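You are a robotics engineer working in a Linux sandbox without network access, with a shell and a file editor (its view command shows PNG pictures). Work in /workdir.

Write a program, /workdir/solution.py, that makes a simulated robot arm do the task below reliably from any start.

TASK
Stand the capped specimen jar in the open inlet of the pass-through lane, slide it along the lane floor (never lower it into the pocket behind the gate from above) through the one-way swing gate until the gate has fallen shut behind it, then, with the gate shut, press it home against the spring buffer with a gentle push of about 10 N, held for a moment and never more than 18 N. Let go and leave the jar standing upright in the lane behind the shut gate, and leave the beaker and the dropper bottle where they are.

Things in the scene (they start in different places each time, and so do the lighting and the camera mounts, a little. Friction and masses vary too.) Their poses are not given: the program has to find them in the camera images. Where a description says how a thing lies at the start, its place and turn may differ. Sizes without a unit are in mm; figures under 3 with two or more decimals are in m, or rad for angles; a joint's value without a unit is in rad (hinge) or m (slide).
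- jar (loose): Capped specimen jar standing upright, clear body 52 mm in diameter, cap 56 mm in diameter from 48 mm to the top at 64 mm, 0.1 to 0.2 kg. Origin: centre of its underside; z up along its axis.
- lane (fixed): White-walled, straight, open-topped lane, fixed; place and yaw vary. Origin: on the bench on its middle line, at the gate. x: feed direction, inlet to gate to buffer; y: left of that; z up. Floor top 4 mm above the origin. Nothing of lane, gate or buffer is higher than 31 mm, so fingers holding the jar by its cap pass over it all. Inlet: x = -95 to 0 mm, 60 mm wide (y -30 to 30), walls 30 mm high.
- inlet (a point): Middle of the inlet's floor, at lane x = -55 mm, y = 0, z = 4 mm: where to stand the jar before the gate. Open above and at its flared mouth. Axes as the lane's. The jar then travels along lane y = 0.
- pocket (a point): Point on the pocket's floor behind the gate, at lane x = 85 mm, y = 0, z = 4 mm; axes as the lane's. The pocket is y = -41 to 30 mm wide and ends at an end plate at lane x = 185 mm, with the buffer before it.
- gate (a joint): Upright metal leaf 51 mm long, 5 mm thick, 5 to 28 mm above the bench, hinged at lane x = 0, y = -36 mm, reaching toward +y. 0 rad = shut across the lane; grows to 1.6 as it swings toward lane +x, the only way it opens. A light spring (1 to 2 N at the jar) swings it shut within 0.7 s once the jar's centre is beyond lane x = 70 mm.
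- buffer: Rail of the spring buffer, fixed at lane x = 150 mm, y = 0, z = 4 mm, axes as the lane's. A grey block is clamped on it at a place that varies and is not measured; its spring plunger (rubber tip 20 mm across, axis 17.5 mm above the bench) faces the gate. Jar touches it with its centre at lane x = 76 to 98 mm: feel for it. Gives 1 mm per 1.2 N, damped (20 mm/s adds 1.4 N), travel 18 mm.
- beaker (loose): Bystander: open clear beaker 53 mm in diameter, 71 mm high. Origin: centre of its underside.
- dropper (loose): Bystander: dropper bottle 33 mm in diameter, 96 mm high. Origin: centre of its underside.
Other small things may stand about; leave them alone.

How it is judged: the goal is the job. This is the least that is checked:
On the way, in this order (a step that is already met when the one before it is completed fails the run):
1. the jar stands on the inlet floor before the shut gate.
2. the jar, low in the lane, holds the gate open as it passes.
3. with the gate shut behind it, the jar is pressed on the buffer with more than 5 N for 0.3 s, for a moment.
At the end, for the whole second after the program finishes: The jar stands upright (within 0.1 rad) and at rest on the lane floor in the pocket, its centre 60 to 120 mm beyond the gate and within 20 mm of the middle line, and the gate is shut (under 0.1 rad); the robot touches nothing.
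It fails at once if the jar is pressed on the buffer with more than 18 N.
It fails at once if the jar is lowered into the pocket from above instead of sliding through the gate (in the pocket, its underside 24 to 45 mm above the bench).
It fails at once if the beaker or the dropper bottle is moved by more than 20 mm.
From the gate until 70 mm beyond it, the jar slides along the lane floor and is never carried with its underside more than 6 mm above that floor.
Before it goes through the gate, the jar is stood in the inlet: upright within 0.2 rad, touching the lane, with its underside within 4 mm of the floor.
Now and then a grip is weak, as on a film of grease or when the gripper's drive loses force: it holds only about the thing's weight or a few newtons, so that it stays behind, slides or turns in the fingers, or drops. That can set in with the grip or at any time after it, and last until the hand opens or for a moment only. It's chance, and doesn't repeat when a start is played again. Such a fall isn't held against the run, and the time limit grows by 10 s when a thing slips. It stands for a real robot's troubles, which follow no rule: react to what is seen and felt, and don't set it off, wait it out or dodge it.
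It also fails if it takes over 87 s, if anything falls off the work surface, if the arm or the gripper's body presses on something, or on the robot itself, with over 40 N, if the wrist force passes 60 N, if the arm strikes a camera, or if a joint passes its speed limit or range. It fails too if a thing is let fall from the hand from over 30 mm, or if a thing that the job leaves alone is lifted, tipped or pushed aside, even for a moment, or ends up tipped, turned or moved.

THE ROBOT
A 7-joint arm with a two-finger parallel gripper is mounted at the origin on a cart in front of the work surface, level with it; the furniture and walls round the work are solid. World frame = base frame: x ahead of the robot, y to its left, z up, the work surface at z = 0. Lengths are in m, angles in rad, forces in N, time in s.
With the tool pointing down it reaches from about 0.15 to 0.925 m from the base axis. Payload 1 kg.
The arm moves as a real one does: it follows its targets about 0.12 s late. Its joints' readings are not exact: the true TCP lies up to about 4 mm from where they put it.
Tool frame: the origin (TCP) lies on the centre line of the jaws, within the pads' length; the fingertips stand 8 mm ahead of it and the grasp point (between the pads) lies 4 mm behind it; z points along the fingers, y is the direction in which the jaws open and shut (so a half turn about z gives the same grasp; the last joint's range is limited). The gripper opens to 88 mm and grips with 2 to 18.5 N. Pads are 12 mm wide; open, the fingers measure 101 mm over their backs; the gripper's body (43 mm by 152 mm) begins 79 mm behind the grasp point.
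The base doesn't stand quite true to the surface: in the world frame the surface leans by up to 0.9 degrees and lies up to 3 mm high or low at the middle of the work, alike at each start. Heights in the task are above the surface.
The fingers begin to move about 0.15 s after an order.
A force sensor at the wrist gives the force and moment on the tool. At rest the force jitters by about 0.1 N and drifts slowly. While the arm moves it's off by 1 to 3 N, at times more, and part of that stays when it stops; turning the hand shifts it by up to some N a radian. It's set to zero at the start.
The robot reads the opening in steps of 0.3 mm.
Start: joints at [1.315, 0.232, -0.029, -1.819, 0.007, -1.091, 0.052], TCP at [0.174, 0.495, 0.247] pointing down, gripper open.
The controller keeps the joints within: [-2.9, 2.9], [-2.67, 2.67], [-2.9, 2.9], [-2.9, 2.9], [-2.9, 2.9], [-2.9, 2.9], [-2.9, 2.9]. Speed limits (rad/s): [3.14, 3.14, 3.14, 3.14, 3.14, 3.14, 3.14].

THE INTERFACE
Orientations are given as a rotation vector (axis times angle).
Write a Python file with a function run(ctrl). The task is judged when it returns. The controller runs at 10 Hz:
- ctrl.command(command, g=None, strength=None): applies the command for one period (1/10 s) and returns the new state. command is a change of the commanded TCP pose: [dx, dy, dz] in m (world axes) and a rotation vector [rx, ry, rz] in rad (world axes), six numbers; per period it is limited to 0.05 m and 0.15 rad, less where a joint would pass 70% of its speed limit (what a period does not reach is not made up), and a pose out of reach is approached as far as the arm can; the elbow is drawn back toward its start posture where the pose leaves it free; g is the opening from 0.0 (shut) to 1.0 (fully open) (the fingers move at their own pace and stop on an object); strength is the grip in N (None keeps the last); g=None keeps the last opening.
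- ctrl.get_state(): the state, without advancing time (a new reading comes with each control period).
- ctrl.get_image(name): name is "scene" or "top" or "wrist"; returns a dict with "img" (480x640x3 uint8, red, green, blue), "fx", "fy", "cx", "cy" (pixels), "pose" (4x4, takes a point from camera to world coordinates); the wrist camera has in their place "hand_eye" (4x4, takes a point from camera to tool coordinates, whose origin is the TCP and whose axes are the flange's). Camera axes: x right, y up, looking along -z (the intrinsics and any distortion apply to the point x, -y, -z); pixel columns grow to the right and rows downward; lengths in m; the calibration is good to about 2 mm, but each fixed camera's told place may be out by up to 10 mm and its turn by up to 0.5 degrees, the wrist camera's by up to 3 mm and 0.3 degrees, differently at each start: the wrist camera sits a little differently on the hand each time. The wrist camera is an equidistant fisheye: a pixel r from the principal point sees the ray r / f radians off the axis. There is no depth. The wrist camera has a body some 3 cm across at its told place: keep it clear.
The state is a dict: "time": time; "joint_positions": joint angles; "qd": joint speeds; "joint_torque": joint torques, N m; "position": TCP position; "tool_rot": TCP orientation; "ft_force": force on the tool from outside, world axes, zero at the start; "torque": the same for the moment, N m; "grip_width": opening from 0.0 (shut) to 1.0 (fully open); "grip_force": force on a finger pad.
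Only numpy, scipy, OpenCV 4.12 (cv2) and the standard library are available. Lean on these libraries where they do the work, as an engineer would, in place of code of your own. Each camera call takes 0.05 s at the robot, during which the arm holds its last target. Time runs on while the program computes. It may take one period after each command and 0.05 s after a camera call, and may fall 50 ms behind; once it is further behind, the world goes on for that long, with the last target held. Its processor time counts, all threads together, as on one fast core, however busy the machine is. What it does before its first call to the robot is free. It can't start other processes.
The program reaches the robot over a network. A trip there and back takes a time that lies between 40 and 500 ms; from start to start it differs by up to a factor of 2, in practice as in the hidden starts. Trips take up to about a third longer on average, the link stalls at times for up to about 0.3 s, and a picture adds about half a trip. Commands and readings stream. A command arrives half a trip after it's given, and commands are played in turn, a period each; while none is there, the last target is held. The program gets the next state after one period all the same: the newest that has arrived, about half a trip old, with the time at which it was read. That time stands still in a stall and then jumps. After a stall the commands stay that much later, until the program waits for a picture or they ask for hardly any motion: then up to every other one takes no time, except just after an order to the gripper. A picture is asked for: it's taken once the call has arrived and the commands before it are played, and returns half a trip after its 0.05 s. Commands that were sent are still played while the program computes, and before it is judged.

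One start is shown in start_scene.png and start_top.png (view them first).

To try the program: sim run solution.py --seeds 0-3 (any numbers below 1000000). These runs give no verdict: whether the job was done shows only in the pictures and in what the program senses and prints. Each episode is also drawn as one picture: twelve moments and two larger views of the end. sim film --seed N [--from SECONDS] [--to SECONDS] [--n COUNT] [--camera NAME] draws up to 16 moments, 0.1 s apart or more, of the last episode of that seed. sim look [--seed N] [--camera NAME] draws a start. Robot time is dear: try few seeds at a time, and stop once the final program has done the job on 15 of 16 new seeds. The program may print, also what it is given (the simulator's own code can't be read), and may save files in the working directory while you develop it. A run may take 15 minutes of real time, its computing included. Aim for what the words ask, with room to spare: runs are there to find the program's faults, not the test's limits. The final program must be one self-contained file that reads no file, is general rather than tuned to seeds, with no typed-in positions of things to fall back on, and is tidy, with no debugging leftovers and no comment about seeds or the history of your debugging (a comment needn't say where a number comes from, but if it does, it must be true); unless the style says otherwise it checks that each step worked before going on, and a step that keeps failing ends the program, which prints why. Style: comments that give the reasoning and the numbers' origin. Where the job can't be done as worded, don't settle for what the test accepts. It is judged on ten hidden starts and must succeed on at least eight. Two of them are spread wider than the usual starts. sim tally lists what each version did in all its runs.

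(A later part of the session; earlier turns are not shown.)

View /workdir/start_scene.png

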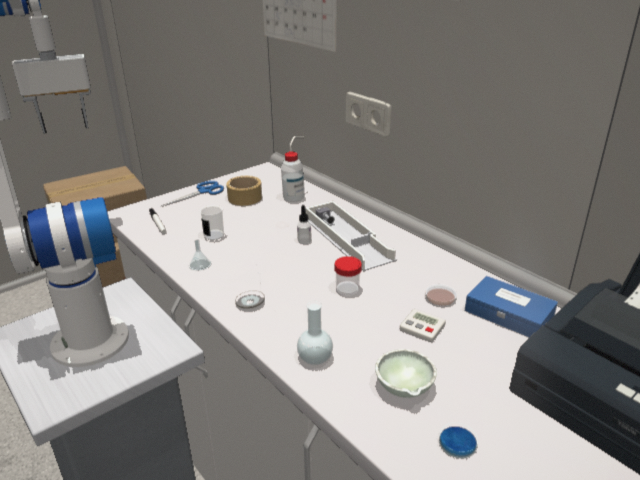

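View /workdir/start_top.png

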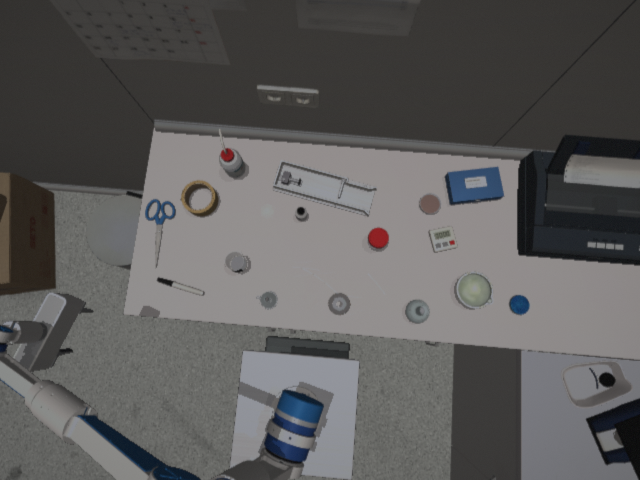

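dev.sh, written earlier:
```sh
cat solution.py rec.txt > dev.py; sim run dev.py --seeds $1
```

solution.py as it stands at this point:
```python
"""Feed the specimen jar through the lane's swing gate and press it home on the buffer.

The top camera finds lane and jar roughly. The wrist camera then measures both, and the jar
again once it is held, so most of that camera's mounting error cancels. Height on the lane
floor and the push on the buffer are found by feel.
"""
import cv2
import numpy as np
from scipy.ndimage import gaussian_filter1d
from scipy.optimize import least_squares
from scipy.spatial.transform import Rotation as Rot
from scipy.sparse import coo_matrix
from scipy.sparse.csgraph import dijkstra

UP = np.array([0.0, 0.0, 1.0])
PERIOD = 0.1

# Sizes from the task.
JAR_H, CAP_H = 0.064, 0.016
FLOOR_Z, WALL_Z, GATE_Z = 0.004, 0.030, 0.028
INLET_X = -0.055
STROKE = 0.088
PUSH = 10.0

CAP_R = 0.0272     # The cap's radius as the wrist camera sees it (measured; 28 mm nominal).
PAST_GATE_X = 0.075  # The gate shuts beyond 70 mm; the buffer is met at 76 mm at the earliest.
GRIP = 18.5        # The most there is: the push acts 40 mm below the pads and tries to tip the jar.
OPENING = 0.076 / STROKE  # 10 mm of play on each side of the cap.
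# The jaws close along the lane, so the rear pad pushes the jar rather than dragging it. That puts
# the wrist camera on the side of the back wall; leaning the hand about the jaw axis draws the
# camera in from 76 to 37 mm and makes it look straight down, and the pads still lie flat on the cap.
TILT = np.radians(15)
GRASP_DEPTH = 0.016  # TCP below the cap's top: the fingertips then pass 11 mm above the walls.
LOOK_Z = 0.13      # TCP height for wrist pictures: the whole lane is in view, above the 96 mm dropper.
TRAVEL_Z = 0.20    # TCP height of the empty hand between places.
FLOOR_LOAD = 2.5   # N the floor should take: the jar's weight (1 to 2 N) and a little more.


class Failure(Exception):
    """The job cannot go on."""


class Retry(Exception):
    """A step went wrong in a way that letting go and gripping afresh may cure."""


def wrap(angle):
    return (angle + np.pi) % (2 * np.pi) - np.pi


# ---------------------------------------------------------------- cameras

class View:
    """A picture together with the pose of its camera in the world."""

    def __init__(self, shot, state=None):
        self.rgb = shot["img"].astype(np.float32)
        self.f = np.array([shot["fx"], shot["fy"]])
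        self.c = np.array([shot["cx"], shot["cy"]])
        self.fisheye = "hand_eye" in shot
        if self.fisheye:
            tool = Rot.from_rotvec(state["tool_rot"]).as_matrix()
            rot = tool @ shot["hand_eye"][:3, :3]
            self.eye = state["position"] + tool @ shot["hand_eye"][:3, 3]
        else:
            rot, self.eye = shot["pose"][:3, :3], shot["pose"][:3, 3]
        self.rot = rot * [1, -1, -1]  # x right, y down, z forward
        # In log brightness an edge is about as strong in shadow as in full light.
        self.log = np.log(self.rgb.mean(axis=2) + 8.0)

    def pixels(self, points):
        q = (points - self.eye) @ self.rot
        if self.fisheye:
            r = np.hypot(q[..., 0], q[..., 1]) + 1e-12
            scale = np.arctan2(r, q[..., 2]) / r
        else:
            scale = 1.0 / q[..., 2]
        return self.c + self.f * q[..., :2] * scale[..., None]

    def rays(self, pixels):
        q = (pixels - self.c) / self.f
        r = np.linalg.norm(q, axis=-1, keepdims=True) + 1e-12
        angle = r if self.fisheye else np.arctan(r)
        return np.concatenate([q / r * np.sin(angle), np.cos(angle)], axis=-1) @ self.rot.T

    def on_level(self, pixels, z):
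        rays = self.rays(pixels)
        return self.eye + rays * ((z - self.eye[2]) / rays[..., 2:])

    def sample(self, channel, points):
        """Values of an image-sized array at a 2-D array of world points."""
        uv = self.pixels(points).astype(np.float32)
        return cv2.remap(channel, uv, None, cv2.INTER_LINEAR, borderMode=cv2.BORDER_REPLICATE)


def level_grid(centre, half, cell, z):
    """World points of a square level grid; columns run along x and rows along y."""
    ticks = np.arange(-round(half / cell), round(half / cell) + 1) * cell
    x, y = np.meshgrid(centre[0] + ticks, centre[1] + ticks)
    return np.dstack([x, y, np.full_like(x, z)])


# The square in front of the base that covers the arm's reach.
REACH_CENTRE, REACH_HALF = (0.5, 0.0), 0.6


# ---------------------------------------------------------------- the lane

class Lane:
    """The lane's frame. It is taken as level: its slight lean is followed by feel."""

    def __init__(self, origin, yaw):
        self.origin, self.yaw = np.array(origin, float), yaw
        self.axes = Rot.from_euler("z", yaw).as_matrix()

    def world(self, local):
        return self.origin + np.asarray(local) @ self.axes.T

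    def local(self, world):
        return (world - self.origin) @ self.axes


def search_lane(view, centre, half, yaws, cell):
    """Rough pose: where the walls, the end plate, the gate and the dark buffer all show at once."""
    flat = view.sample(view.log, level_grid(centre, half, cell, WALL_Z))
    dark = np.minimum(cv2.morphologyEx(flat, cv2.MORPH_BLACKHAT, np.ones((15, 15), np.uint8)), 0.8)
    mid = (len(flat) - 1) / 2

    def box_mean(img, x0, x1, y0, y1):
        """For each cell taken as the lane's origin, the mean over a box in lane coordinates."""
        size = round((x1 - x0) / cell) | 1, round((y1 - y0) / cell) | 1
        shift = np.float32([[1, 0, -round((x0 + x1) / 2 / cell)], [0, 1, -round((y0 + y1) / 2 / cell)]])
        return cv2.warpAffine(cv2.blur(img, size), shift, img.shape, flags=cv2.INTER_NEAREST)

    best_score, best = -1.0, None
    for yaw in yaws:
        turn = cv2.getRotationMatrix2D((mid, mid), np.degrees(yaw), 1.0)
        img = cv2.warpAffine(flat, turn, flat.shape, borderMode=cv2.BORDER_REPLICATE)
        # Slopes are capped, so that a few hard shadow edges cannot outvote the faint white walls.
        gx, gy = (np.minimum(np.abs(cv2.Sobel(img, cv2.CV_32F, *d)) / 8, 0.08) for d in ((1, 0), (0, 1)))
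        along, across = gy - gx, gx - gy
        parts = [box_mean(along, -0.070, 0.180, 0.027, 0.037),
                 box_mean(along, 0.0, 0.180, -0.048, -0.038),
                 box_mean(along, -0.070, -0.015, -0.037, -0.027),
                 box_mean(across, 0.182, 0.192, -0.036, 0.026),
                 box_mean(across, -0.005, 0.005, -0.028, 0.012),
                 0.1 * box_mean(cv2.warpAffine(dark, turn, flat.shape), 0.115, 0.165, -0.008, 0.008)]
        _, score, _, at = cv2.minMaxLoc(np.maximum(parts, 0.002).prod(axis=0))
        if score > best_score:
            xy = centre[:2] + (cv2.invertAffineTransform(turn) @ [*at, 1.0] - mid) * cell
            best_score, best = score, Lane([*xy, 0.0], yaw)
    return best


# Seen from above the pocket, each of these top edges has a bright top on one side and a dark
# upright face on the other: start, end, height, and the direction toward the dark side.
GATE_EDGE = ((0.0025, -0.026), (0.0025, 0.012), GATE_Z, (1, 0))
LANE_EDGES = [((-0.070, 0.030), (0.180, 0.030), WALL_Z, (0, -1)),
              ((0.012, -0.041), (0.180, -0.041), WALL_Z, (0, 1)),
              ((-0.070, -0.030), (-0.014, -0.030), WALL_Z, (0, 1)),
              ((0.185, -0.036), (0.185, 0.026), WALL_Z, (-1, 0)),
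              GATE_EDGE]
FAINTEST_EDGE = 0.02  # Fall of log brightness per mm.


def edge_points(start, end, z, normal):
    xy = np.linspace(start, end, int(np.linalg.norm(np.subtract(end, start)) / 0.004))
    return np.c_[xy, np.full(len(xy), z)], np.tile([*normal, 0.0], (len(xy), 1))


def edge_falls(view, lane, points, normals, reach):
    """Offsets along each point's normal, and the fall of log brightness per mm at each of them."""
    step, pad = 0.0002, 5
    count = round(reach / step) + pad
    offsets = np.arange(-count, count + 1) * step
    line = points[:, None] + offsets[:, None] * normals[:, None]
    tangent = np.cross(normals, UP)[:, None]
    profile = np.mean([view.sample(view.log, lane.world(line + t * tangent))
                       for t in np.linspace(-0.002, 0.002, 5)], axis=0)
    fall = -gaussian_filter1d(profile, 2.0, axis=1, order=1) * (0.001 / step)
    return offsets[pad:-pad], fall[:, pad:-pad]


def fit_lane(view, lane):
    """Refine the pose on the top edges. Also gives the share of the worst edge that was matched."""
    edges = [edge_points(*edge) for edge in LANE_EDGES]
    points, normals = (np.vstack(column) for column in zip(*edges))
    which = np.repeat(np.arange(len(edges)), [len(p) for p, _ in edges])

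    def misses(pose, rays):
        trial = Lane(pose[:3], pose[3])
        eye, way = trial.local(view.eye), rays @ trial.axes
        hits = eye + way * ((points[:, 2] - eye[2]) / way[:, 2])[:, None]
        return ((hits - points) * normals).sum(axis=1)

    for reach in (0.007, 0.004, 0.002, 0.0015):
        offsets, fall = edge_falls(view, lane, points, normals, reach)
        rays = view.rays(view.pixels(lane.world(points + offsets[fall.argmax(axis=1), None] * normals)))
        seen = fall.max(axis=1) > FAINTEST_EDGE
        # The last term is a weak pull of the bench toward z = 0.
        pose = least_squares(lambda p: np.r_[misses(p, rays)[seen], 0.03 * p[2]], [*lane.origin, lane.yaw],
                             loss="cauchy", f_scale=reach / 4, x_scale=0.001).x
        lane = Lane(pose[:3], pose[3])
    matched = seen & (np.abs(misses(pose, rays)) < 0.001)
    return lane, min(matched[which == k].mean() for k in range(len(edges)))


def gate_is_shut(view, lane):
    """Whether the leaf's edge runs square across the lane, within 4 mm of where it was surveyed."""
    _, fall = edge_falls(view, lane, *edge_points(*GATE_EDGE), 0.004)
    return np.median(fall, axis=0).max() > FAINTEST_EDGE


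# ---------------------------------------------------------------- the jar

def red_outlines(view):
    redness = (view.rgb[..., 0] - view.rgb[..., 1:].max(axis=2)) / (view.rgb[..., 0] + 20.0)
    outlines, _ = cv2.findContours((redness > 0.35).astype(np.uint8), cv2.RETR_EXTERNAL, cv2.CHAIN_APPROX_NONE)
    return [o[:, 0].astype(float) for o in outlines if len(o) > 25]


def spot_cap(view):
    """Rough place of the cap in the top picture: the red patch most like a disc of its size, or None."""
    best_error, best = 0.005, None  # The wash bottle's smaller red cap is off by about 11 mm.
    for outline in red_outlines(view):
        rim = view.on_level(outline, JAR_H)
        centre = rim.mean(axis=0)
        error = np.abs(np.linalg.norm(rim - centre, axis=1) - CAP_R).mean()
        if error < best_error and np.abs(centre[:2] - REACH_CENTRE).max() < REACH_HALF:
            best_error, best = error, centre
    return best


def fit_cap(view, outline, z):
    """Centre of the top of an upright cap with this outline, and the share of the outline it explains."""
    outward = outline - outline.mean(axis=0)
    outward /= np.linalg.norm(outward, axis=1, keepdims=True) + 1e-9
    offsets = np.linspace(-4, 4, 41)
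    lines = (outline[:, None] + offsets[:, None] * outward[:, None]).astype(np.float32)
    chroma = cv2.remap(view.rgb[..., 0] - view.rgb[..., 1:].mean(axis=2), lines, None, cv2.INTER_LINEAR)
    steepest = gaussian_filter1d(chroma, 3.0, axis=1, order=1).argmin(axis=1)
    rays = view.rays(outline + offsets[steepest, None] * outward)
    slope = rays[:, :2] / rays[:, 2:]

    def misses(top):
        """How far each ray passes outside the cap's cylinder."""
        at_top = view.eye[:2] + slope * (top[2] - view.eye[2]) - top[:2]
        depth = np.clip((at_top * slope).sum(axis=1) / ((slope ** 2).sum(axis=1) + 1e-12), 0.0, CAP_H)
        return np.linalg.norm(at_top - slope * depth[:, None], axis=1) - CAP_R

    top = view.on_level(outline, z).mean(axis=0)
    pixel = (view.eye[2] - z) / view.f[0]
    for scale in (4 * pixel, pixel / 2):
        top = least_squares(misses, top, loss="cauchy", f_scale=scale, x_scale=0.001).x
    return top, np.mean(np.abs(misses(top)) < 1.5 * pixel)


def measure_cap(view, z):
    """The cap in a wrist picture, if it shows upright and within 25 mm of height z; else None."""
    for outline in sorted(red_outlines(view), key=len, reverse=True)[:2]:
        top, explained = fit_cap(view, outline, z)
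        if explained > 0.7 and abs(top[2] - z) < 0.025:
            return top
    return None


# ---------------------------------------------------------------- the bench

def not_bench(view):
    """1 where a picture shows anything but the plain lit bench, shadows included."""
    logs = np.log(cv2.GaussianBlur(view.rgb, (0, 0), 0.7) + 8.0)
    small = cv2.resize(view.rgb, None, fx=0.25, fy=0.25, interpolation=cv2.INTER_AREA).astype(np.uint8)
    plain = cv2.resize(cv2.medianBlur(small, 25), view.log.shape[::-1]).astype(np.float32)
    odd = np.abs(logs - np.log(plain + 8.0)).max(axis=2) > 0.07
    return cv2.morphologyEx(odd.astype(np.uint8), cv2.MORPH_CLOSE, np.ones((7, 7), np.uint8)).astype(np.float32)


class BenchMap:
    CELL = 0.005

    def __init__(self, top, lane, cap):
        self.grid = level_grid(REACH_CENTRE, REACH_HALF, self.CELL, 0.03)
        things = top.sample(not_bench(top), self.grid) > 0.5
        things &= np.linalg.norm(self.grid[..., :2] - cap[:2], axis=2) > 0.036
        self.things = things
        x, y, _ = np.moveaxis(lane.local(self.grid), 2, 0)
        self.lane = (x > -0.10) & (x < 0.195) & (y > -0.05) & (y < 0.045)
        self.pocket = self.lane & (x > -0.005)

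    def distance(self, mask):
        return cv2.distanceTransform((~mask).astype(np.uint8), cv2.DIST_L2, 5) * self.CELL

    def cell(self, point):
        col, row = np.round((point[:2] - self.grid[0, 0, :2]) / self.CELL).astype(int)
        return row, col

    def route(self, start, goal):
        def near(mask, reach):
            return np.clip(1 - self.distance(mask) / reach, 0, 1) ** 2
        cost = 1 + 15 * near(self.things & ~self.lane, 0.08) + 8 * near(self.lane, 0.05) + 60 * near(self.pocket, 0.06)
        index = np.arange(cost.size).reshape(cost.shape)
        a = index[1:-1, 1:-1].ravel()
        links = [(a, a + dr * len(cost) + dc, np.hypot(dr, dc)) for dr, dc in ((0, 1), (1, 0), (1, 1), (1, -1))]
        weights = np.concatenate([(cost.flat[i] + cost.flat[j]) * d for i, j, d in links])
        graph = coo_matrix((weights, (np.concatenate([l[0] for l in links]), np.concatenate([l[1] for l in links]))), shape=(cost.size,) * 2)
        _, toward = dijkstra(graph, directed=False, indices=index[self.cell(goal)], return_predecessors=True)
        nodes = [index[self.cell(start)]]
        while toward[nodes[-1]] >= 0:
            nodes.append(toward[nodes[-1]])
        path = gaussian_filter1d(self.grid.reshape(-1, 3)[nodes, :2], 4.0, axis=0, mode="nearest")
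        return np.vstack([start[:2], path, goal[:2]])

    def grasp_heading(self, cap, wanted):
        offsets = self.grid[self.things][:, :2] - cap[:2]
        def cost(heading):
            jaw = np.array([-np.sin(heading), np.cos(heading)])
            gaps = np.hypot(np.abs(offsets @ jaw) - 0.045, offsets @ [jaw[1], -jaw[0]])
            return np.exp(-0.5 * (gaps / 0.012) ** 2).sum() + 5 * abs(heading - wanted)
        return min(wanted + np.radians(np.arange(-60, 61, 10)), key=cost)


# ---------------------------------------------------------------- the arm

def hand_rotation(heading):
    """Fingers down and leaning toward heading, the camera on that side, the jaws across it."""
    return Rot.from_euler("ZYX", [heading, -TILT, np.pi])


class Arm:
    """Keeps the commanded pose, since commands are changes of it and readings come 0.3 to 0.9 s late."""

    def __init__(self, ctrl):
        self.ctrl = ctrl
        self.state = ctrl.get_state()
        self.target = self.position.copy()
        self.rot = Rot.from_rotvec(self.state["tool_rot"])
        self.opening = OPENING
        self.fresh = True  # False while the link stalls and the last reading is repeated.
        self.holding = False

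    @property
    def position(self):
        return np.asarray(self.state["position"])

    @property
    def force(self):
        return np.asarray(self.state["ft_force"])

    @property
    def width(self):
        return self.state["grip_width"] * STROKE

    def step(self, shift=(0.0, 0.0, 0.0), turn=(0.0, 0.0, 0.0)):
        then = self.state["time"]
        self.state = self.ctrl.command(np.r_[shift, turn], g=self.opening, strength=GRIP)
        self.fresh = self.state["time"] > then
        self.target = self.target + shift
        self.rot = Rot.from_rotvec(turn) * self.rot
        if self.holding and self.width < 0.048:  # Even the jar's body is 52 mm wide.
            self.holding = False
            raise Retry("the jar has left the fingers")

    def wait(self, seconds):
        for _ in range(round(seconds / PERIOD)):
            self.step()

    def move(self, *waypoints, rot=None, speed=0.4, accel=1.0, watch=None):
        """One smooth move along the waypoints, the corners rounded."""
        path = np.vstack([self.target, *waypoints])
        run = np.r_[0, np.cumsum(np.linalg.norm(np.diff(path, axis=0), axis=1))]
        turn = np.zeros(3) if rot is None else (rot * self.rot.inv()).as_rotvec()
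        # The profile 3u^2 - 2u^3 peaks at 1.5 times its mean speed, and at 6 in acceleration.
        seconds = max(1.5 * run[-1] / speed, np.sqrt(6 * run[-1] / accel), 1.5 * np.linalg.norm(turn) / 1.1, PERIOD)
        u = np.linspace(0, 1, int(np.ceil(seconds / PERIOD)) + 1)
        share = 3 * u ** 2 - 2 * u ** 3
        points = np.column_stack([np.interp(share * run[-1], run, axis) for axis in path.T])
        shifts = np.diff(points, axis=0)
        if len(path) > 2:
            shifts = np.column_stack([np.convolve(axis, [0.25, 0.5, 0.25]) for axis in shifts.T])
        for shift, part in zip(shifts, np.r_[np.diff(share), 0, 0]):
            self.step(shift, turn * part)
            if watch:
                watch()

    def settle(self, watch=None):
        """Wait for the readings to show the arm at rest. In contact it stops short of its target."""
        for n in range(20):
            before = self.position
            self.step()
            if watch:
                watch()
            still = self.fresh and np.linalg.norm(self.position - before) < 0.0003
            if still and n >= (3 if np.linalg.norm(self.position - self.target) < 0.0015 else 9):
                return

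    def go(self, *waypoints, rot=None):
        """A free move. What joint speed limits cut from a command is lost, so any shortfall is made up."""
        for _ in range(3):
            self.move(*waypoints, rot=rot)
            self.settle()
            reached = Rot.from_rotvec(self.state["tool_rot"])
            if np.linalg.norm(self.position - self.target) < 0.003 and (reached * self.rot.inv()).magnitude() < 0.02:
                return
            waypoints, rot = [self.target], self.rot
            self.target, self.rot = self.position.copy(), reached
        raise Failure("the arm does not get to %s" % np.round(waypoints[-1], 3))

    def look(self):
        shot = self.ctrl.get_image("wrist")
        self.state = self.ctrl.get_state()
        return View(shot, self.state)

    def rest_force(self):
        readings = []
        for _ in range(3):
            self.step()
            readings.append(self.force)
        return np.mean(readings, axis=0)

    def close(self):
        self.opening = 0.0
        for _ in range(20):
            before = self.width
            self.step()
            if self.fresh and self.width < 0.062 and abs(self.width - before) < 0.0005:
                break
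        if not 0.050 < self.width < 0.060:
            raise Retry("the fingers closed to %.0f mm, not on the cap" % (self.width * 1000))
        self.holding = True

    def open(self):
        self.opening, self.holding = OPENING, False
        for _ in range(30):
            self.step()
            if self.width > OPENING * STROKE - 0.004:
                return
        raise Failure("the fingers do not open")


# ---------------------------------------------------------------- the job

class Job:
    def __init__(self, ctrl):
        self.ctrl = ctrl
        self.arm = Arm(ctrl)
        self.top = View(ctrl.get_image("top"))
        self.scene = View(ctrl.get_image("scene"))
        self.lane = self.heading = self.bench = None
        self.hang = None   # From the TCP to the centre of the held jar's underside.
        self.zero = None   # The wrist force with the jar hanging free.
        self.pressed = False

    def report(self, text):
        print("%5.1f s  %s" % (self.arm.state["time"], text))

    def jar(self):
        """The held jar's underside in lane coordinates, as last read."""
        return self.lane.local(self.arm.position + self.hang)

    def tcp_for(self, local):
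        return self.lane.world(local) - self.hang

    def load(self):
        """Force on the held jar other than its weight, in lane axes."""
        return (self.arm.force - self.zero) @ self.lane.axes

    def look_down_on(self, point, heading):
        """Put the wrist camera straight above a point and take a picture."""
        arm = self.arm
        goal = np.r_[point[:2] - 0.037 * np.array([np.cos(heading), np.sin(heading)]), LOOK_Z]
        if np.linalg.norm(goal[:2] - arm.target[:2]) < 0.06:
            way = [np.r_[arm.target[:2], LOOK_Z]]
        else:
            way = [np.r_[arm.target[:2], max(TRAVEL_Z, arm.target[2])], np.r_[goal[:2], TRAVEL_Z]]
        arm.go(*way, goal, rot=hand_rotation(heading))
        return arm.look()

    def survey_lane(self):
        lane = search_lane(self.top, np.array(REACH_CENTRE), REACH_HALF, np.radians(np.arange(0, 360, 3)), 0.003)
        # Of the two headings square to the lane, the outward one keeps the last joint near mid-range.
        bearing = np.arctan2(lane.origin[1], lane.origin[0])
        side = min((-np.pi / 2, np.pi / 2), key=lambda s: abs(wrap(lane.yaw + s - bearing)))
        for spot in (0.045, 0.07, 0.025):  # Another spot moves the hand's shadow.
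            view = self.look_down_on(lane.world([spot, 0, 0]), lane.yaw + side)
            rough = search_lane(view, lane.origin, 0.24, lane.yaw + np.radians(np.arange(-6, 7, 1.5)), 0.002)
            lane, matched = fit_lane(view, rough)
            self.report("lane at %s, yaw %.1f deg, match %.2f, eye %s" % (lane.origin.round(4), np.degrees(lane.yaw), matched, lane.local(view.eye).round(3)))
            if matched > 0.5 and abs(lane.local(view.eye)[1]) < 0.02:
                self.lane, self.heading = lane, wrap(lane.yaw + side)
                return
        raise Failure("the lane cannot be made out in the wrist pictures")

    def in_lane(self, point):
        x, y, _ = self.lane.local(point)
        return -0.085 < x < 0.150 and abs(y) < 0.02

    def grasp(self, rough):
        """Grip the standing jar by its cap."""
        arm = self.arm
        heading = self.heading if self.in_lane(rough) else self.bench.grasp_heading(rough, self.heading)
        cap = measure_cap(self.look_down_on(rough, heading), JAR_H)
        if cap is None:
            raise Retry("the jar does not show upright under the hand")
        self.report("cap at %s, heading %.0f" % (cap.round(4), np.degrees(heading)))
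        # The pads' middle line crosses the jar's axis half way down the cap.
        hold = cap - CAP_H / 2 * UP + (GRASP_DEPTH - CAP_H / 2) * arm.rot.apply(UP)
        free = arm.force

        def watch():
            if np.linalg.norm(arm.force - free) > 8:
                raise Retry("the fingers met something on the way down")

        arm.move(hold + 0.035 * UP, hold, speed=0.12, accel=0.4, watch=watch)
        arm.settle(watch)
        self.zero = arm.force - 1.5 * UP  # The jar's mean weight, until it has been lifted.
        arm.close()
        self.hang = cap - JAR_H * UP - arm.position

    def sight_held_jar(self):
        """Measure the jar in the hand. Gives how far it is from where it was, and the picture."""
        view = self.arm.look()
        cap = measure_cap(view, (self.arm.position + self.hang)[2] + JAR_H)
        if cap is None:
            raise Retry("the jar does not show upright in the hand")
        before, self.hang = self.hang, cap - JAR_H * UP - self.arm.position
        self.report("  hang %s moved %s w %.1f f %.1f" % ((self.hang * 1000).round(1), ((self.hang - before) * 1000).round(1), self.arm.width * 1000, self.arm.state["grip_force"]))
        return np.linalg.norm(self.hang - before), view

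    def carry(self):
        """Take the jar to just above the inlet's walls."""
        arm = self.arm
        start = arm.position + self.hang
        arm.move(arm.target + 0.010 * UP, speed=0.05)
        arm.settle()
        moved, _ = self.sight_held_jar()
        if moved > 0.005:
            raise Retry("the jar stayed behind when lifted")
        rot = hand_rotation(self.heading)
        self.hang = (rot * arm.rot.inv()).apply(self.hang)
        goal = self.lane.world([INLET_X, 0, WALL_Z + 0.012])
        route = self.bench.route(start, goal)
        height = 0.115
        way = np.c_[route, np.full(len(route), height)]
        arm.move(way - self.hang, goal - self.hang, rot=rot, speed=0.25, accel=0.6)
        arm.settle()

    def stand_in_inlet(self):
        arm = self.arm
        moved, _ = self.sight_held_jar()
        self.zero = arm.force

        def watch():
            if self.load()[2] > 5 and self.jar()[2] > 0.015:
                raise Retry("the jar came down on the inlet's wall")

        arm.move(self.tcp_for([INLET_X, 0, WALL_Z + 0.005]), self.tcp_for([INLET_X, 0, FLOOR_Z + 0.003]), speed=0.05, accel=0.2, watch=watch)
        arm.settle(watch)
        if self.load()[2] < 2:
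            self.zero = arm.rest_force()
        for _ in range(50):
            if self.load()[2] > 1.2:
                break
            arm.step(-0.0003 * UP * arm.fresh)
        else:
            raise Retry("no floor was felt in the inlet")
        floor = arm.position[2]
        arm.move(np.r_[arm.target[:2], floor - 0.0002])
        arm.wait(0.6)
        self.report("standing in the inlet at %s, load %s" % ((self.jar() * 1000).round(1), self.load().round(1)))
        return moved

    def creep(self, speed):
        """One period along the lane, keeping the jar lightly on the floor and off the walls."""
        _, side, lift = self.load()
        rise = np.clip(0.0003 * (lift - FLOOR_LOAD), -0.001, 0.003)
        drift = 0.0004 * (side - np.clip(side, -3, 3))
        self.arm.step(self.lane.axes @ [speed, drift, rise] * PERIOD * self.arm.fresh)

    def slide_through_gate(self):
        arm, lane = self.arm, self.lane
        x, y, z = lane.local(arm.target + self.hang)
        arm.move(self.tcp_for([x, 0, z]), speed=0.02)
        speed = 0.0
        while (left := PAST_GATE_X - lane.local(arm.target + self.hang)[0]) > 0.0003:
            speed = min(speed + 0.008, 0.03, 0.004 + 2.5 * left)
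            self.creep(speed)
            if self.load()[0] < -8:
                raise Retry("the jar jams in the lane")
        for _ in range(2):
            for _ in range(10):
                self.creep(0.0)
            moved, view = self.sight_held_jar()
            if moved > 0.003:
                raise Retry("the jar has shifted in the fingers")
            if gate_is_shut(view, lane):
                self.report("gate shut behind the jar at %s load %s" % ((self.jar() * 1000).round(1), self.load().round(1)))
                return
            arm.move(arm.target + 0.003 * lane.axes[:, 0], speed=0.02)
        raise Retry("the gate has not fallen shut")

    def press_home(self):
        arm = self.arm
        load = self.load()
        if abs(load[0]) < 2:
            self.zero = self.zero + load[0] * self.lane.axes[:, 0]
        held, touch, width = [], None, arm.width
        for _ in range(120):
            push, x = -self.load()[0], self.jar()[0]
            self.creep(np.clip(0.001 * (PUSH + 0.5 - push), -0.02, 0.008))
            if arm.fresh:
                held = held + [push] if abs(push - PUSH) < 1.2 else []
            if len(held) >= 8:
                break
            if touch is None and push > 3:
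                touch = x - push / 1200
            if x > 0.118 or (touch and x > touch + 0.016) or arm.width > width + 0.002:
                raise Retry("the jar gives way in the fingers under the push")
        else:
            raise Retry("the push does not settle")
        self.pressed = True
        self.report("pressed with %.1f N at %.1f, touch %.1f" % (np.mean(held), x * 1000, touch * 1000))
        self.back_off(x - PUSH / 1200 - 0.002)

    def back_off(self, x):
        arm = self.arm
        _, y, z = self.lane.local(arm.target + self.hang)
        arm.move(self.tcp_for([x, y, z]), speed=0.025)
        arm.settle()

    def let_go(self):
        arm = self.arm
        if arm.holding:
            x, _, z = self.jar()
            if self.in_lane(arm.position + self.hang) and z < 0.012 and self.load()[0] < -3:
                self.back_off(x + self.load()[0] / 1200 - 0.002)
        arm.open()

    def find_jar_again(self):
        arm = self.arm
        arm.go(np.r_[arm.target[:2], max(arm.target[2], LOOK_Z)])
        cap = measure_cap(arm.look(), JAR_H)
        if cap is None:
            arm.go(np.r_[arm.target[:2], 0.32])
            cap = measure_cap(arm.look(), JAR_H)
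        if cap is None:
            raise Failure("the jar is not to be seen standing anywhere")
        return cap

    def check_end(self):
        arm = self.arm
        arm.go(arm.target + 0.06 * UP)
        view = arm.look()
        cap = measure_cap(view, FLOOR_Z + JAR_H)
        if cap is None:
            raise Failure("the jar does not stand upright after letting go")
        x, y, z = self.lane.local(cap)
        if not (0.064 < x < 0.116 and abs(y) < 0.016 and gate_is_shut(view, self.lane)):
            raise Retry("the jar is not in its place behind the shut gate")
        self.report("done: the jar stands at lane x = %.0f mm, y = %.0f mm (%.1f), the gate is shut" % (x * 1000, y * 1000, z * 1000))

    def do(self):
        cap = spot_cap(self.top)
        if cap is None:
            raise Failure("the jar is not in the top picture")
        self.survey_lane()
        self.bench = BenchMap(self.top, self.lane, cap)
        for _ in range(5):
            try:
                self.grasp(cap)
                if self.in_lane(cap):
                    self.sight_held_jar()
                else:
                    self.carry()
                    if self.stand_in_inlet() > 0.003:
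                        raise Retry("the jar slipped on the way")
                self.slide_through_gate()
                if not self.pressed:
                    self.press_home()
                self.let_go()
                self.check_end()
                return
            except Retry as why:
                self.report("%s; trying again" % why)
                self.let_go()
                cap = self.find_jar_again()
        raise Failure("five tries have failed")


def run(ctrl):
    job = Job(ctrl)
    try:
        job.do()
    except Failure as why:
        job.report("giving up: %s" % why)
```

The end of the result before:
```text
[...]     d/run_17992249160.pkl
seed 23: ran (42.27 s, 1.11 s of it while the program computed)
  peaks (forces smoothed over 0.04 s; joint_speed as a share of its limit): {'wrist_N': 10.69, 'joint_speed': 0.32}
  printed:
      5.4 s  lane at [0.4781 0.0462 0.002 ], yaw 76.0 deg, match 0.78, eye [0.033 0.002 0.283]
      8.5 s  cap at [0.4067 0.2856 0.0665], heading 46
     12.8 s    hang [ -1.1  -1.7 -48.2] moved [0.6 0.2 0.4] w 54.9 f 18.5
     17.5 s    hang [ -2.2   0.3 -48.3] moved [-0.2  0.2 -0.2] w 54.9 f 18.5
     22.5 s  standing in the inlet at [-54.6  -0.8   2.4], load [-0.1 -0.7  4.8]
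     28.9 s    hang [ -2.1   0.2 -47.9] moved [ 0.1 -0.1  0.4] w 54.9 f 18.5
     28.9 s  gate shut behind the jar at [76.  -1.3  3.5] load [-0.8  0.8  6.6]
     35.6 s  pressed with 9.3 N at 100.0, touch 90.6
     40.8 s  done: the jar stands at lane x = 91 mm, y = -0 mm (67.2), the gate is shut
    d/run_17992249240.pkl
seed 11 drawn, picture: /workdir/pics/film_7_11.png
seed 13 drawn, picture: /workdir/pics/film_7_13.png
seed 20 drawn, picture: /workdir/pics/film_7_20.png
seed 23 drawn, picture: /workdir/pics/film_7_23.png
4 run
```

```bash
cd /workdir; python3 -c "import matplotlib; print(matplotlib.__version__)"; cat > plot.py <<'E'
import pickle,sys,cv2,numpy as np
from scipy.spatial.transform import Rotation as Rot
rows=[]
for f in sys.argv[1:]:
    log,img=pickle.load(open(f,'rb'))
    t=np.array([s['time'] for c,g,s in log]);P=np.array([s['position'] for c,g,s in log]);F=np.array([s['ft_force'] for c,g,s in log])
    C=P[0]+np.cumsum([c[:3] for c,g,s in log],0)
    ax=Rot.from_rotvec(log[-1][2]['tool_rot']).as_matrix()[:,1]*-1; ay=np.cross([0,0,1],ax)
    m=t>t[-1]-24; t0=t[m][0]
    im=np.full((330,1700,3),255,'u1')
    for k in range(-12,11,2): cv2.line(im,(0,150-k*14),(1700,150-k*14),(225,)*3 if k else (120,)*3);cv2.putText(im,str(k),(0,150-k*14),0,.35,(0,0,0))
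    for k in range(int(t0)+1,int(t[-1])+1): cv2.putText(im,str(k),(int((k-t0)*70),325),0,.35,(0,0,0))
    F=F-F[m][P[m,2]>0.06][:8].mean(0) if (P[m,2]>0.06).any() else F
    zf=np.median(P[m,2])
    for y,col in ((F@ax,(0,0,255)),(F@ay,(0,160,0)),(F[:,2],(255,0,0)),((P[:,2]-zf)*2000,(0,0,0)),((C[:,2]-zf)*2000,(150,150,150)),((P-P[-1])@ax*80,(200,0,200)),(np.array([s['grip_force'] for c,g,s in log])/2,(0,180,255))):
        cv2.polylines(im,[np.c_[(t[m]-t0)*70,np.clip(150-y[m]*14,-5,400)].astype('i4')],False,col,1,cv2.LINE_AA)
    rows.append(im)
cv2.imwrite('m.png',np.vstack(rows))
E
python3 plot.py d/run_17992249175.pkl d/run_17992249426.pkl d/run_17992249160.pkl d/run_17992249240.pkl
cat > t3.py <<'E'
from solution import *
import pickle,sys
rows=[]
for f in sys.argv[1:]:
    log,img=pickle.load(open(f,'rb'))
    top,sc=View(img[0][1]),View(img[1][1])
    out=[]
    g=lambda z:level_grid((0.5,0),0.5,0.002,z)[:,100:420]
    a,b=not_bench(top),not_bench(sc)
    im=top.sample(top.rgb,g(0.04))[...,::-1].astype('u1')
    hull=np.ones(im.shape[:2],bool)
    for z in (0.01,0.025,0.04): hull&=(top.sample(cv2.dilate(a,np.ones((5,5))),g(z))>.5)&(sc.sample(cv2.dilate(b,np.ones((9,9))),g(z))>.5)
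    m=np.dstack([top.sample(a,g(.04))*110,sc.sample(b,g(.04))*110,hull*255]).astype('u1')
    rows.append(np.hstack([np.rot90(x[::-1])[:,:] for x in (im,sc.sample(sc.rgb,g(0.04))[...,::-1].astype('u1'),m)]))
cv2.imwrite('m2.png',np.vstack(rows))
E
python3 t3.py d/run_17992249175.pkl d/run_17992249426.pkl d/run_17992249160.pkl d/run_17992249240.pkl
```

View /workdir/m.png

View /workdir/m2.png

```text
Traceback (most recent call last):
  File "<string>", line 1, in <module>
    import matplotlib; print(matplotlib.__version__)
    ^^^^^^^^^^^^^^^^^
ModuleNotFoundError: No module named 'matplotlib'
```

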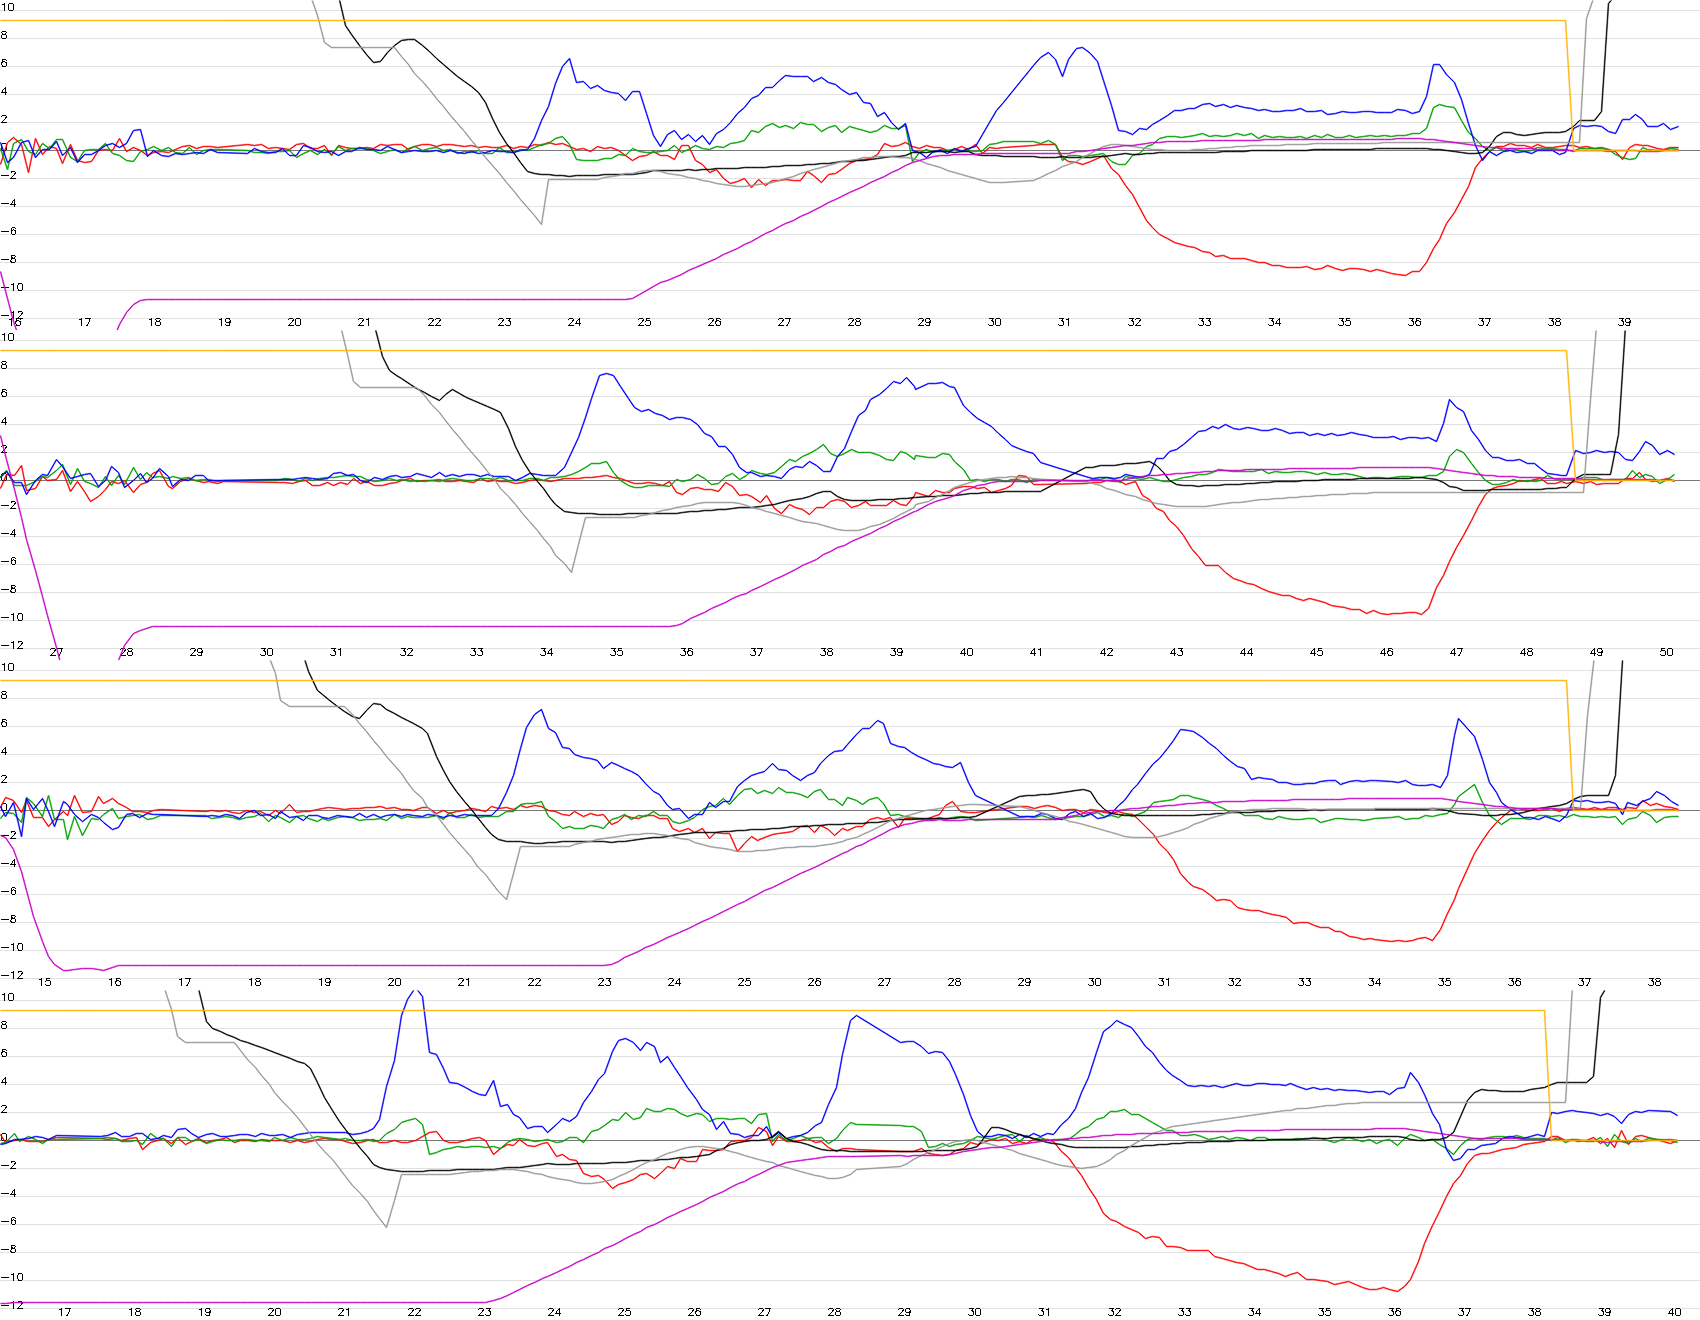

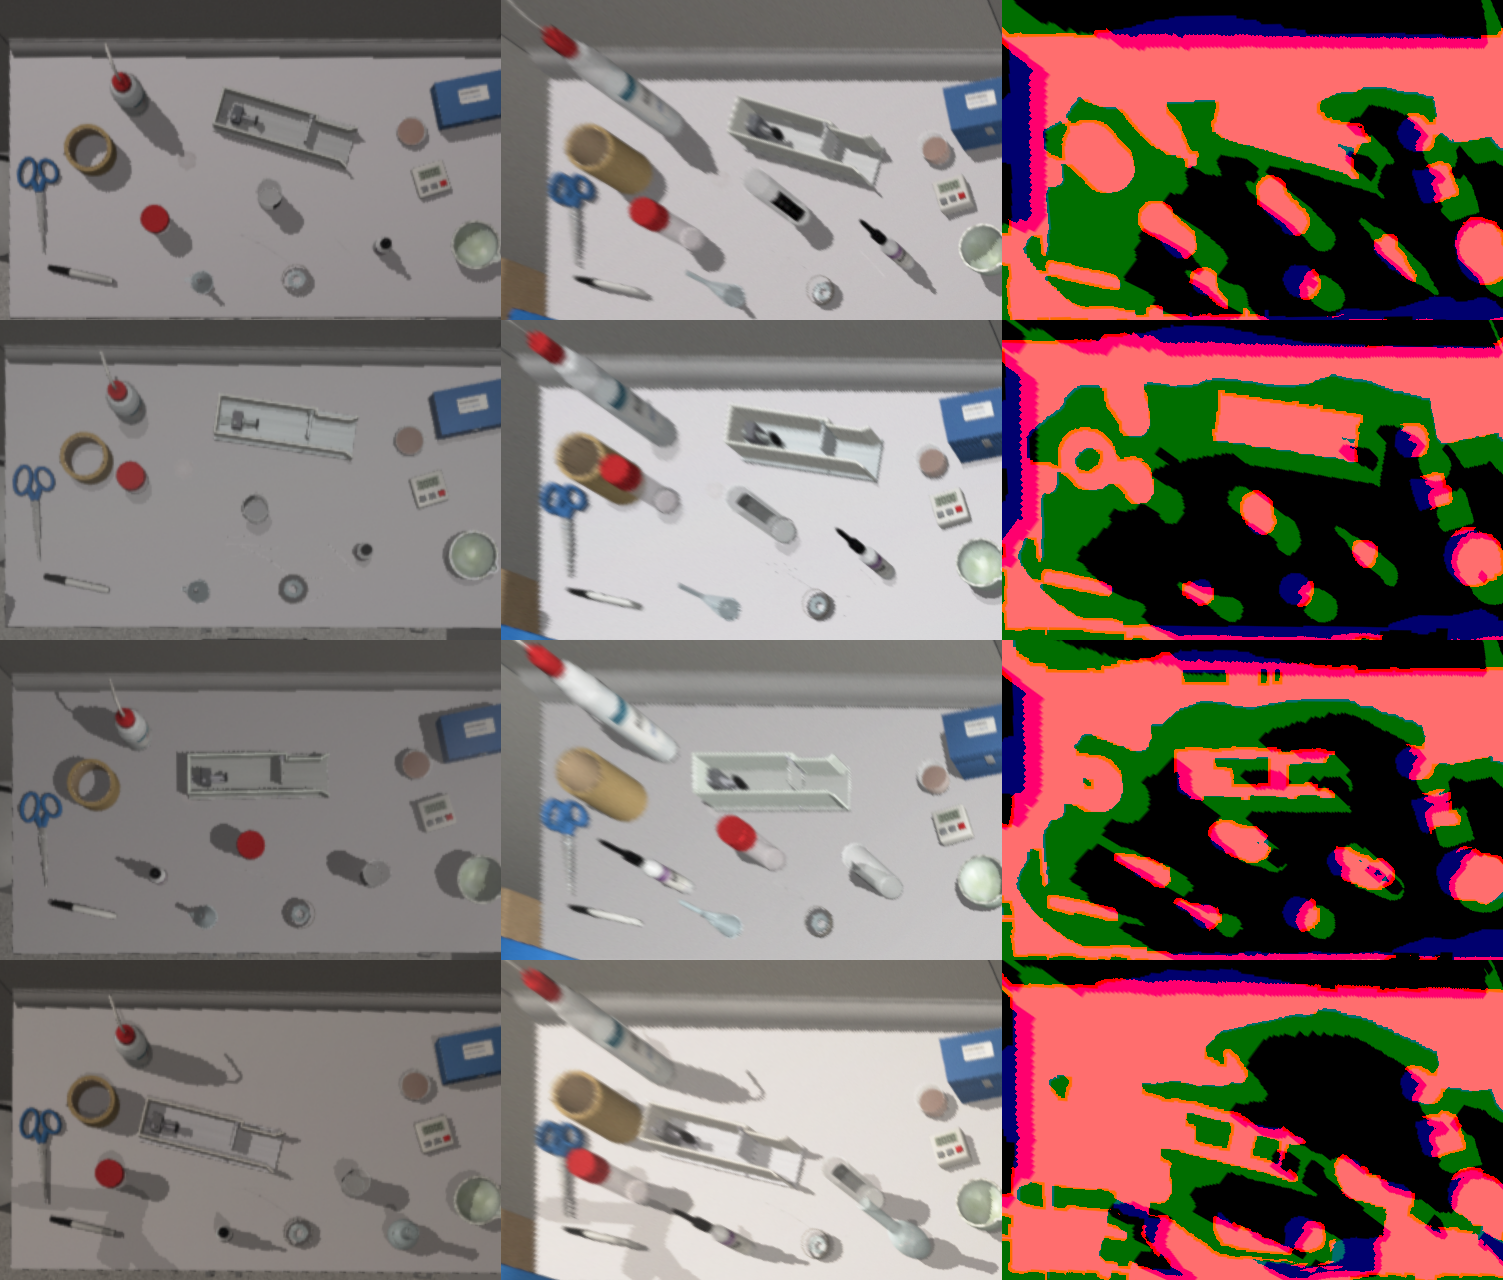

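```bash
cd /workdir; python3 - <<'E'
s=open('solution.py').read()
s=s.replace("rise = np.clip(0.0003 * (lift - FLOOR_LOAD), -0.001, 0.003)","rise = 0.00012 * (lift - FLOOR_LOAD) if speed else 0.0")
s=s.replace("FLOOR_LOAD = 2.5 ","FLOOR_LOAD = 3.0 ")
a=s.index("        held, touch, width = [], None"); b=s.index("    def back_off")
s=s[:a]+'''        held, touch, width = [], None, arm.width
        for _ in range(120):
            push, x = -self.load()[0], self.jar()[0]
            if arm.fresh:
                held = held + [push] if push > PUSH - (1.5 if held else 0.7) else []
            if len(held) >= 10:
                break
            self.creep(np.clip(0.001 * (PUSH - push + (0.5 if held else 2.5)), -0.02, 0.008))
            if touch is None and push > 3:
                touch = x - push / 1200
            if x > 0.118 or (touch and x > touch + 0.016) or arm.width > width + 0.002:
                raise Retry("the jar gives way in the fingers under the push")
        else:
            raise Retry("the push does not settle")
        self.pressed = True
        self.report("pressed with %.1f N at %.1f, touch %.1f" % (np.mean(held), x * 1000, touch * 1000))
        self.back_off(x - PUSH / 1200 - 0.002)

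'''+s[b:]
open('solution.py','w').write(s)
E
bash dev.sh 1,3,7,25,27,29
```

```text
seed 1: ran (39.74 s, 1.57 s of it while the program computed)
  peaks (forces smoothed over 0.04 s; joint_speed as a share of its limit): {'wrist_N': 10.46, 'joint_speed': 0.4}
  printed:
      5.6 s  lane at [4.933e-01 2.870e-02 2.000e-04], yaw 104.9 deg, match 1.00, eye [0.057 0.009 0.285]
      9.0 s  cap at [0.3777 0.3509 0.0649], heading 15
     13.2 s    hang [ -1.8   1.4 -47.6] moved [0.4 2.3 1. ] w 54.2 f 18.5
     18.7 s    hang [ -1.8   1.4 -47.7] moved [-0.   0.  -0.1] w 54.2 f 18.5
     23.4 s  standing in the inlet at [-55.1  -1.3   2.7], load [ 0.1 -0.2  7.5]
     29.7 s    hang [ -1.8   1.4 -47.5] moved [ 0.  -0.   0.2] w 54.2 f 18.5
     29.7 s  gate shut behind the jar at [75.  -0.9  3.8] load [-0.2  0.6  6.3]
     34.0 s  pressed with 10.1 N at 92.6, touch 83.2
     38.3 s  done: the jar stands at lane x = 84 mm, y = -1 mm (67.9), the gate is shut
    d/run_17992250964.pkl
seed 3: ran (39.67 s, 1.31 s of it while the program computed)
  peaks (forces smoothed over 0.04 s; joint_speed as a share of its limit): {'wrist_N': 10.64, 'joint_speed': 0.28}
  printed:
      6.2 s  lane at [ 6.678e-01 -1.445e-01 -6.000e-04], yaw 92.2 deg, match 0.98, eye [0.04  0.01  0.286]
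      9.2 s  cap at [0.4838 0.0556 0.0629], heading 2
     13.3 s    hang [ -1.4  -0.3 -46.9] moved [0.6 0.1 1.6] w 54.5 f 18.5
     18.3 s    hang [ -2.2  -0.2 -49.7] moved [-0.8  0.1 -2.7] w 54.2 f 18.5
     22.6 s  standing in the inlet at [-54.9  -0.7   4.2], load [-0.2 -0.2  5.8]
     28.9 s    hang [ -2.4  -0.3 -49.6] moved [-0.2 -0.   0.1] w 54.2 f 18.5
     28.9 s  gate shut behind the jar at [75.2 -0.1  5.1] load [-0.9 -0.3  4.2]
     33.5 s  pressed with 9.7 N at 90.8, touch 81.0
     38.2 s  done: the jar stands at lane x = 78 mm, y = 0 mm (67.7), the gate is shut
    d/run_17992250938.pkl
seed 7: ran (39.2 s, 1.87 s of it while the program computed)
  peaks (forces smoothed over 0.04 s; joint_speed as a share of its limit): {'wrist_N': 11.3, 'joint_speed': 0.21}
  printed:
      6.4 s  lane at [ 0.6689 -0.0353 -0.0019], yaw 80.1 deg, match 1.00, eye [0.036 0.009 0.287]
      9.3 s  cap at [ 0.5113 -0.093   0.0611], heading -10
     13.6 s    hang [ -1.4   0.8 -47. ] moved [0.9 0.8 1.5] w 54.5 f 18.5
     17.6 s    hang [ -1.3   0.8 -47.2] moved [ 0.   0.  -0.2] w 54.5 f 18.5
     21.9 s  standing in the inlet at [-54.7  -0.6   3.7], load [ 0.1 -0.7  5.8]
     28.2 s    hang [ -1.3   0.8 -46.8] moved [ 0.  -0.   0.4] w 54.5 f 18.5
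     28.2 s  gate shut behind the jar at [75.8 -0.5  4.9] load [-0.5  0.9  6.6]
     33.3 s  pressed with 9.7 N at 92.2, touch 83.2
     37.8 s  done: the jar stands at lane x = 83 mm, y = 0 mm (68.5), the gate is shut
    d/run_17992250885.pkl
seed 25: ran (38.92 s, 1.16 s of it while the program computed)
  peaks (forces smoothed over 0.04 s; joint_speed as a share of its limit): {'wrist_N': 10.9, 'joint_speed': 0.28}
  printed:
      5.6 s  lane at [ 0.6001 -0.07   -0.0007], yaw 84.9 deg, match 0.98, eye [0.035 0.013 0.286]
      8.1 s  cap at [0.4678 0.032  0.0623], heading 35
     12.1 s    hang [ -2.7   0.3 -47.7] moved [-0.8  1.8  0.6] w 54.5 f 18.5
     17.7 s    hang [ -1.8   1.9 -47.3] moved [ 0.1 -0.   0.4] w 54.5 f 18.5
     22.7 s  standing in the inlet at [-54.9  -1.5   2.3], load [-0.   0.2  6.3]
     29.0 s    hang [ -1.8   1.9 -47.1] moved [ 0.  -0.   0.2] w 54.5 f 18.5
     29.0 s  gate shut behind the jar at [75.4 -0.9  3.3] load [-0.7  1.3  9.3]
     32.9 s  pressed with 9.6 N at 85.3, touch 75.7
     37.5 s  done: the jar stands at lane x = 76 mm, y = 0 mm (67.2), the gate is shut
    d/run_17992250897.pkl
seed 27: ran (41.66 s, 1.23 s of it while the program computed)
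  peaks (forces smoothed over 0.04 s; joint_speed as a share of its limit): {'wrist_N': 10.85, 'joint_speed': 0.25}
  printed:
      5.4 s  lane at [ 0.4784  0.0506 -0.0014], yaw 83.3 deg, match 1.00, eye [0.036 0.003 0.286]
      8.8 s  cap at [ 0.3909 -0.2763  0.059 ], heading -47
     12.9 s    hang [ -2.5  -0.3 -47.2] moved [-1.  -1.3  1.1] w 54.5 f 18.5
     17.3 s    hang [ -1.7  -1.8 -47.3] moved [ 0.   0.1 -0.1] w 54.5 f 18.5
     22.0 s  standing in the inlet at [-54.5  -1.    3.1], load [-0.2 -0.6  4.6]
     28.4 s    hang [ -1.6  -1.8 -47.1] moved [ 0.  -0.1  0.2] w 54.5 f 18.5
     28.4 s  gate shut behind the jar at [75.5 -0.3  4.2] load [-0.  -0.2  0.5]
     35.2 s  pressed with 9.5 N at 106.1, touch 96.8
     40.2 s  done: the jar stands at lane x = 96 mm, y = 0 mm (67.4), the gate is shut
    d/run_17992251680.pkl
seed 29: ran (38.15 s, 1.19 s of it while the program computed)
  peaks (forces smoothed over 0.04 s; joint_speed as a share of its limit): {'wrist_N': 10.69, 'joint_speed': 0.25}
  printed:
      5.9 s  lane at [ 0.6192 -0.1556 -0.0011], yaw 81.5 deg, match 1.00, eye [0.042 0.015 0.286]
      8.9 s  cap at [ 0.4235 -0.1811  0.0616], heading -8
     13.2 s    hang [ -1.8  -0.2 -47.5] moved [ 0.3 -0.1  1. ] w 54.5 f 18.5
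     17.0 s    hang [ -1.8  -0.2 -47.7] moved [-0.  -0.  -0.1] w 54.5 f 18.5
     21.7 s  standing in the inlet at [-54.8  -0.6   2.6], load [-0.4 -1.   5.1]
     28.0 s    hang [ -1.8  -0.2 -47.4] moved [0.  0.  0.3] w 54.5 f 18.5
     28.0 s  gate shut behind the jar at [75.3 -0.7  3.6] load [-0.5  1.1  6.8]
     32.4 s  pressed with 9.7 N at 88.2, touch 78.9
     36.7 s  done: the jar stands at lane x = 80 mm, y = -0 mm (67.1), the gate is shut
    d/run_17992251622.pkl
seed 1 drawn, picture: /workdir/pics/film_13_1.png
seed 3 drawn, picture: /workdir/pics/film_13_3.png
seed 7 drawn, picture: /workdir/pics/film_13_7.png
seed 25 drawn, picture: /workdir/pics/film_13_25.png
seed 27 drawn, picture: /workdir/pics/film_13_27.png
seed 29 drawn, picture: /workdir/pics/film_13_29.png
6 run
```

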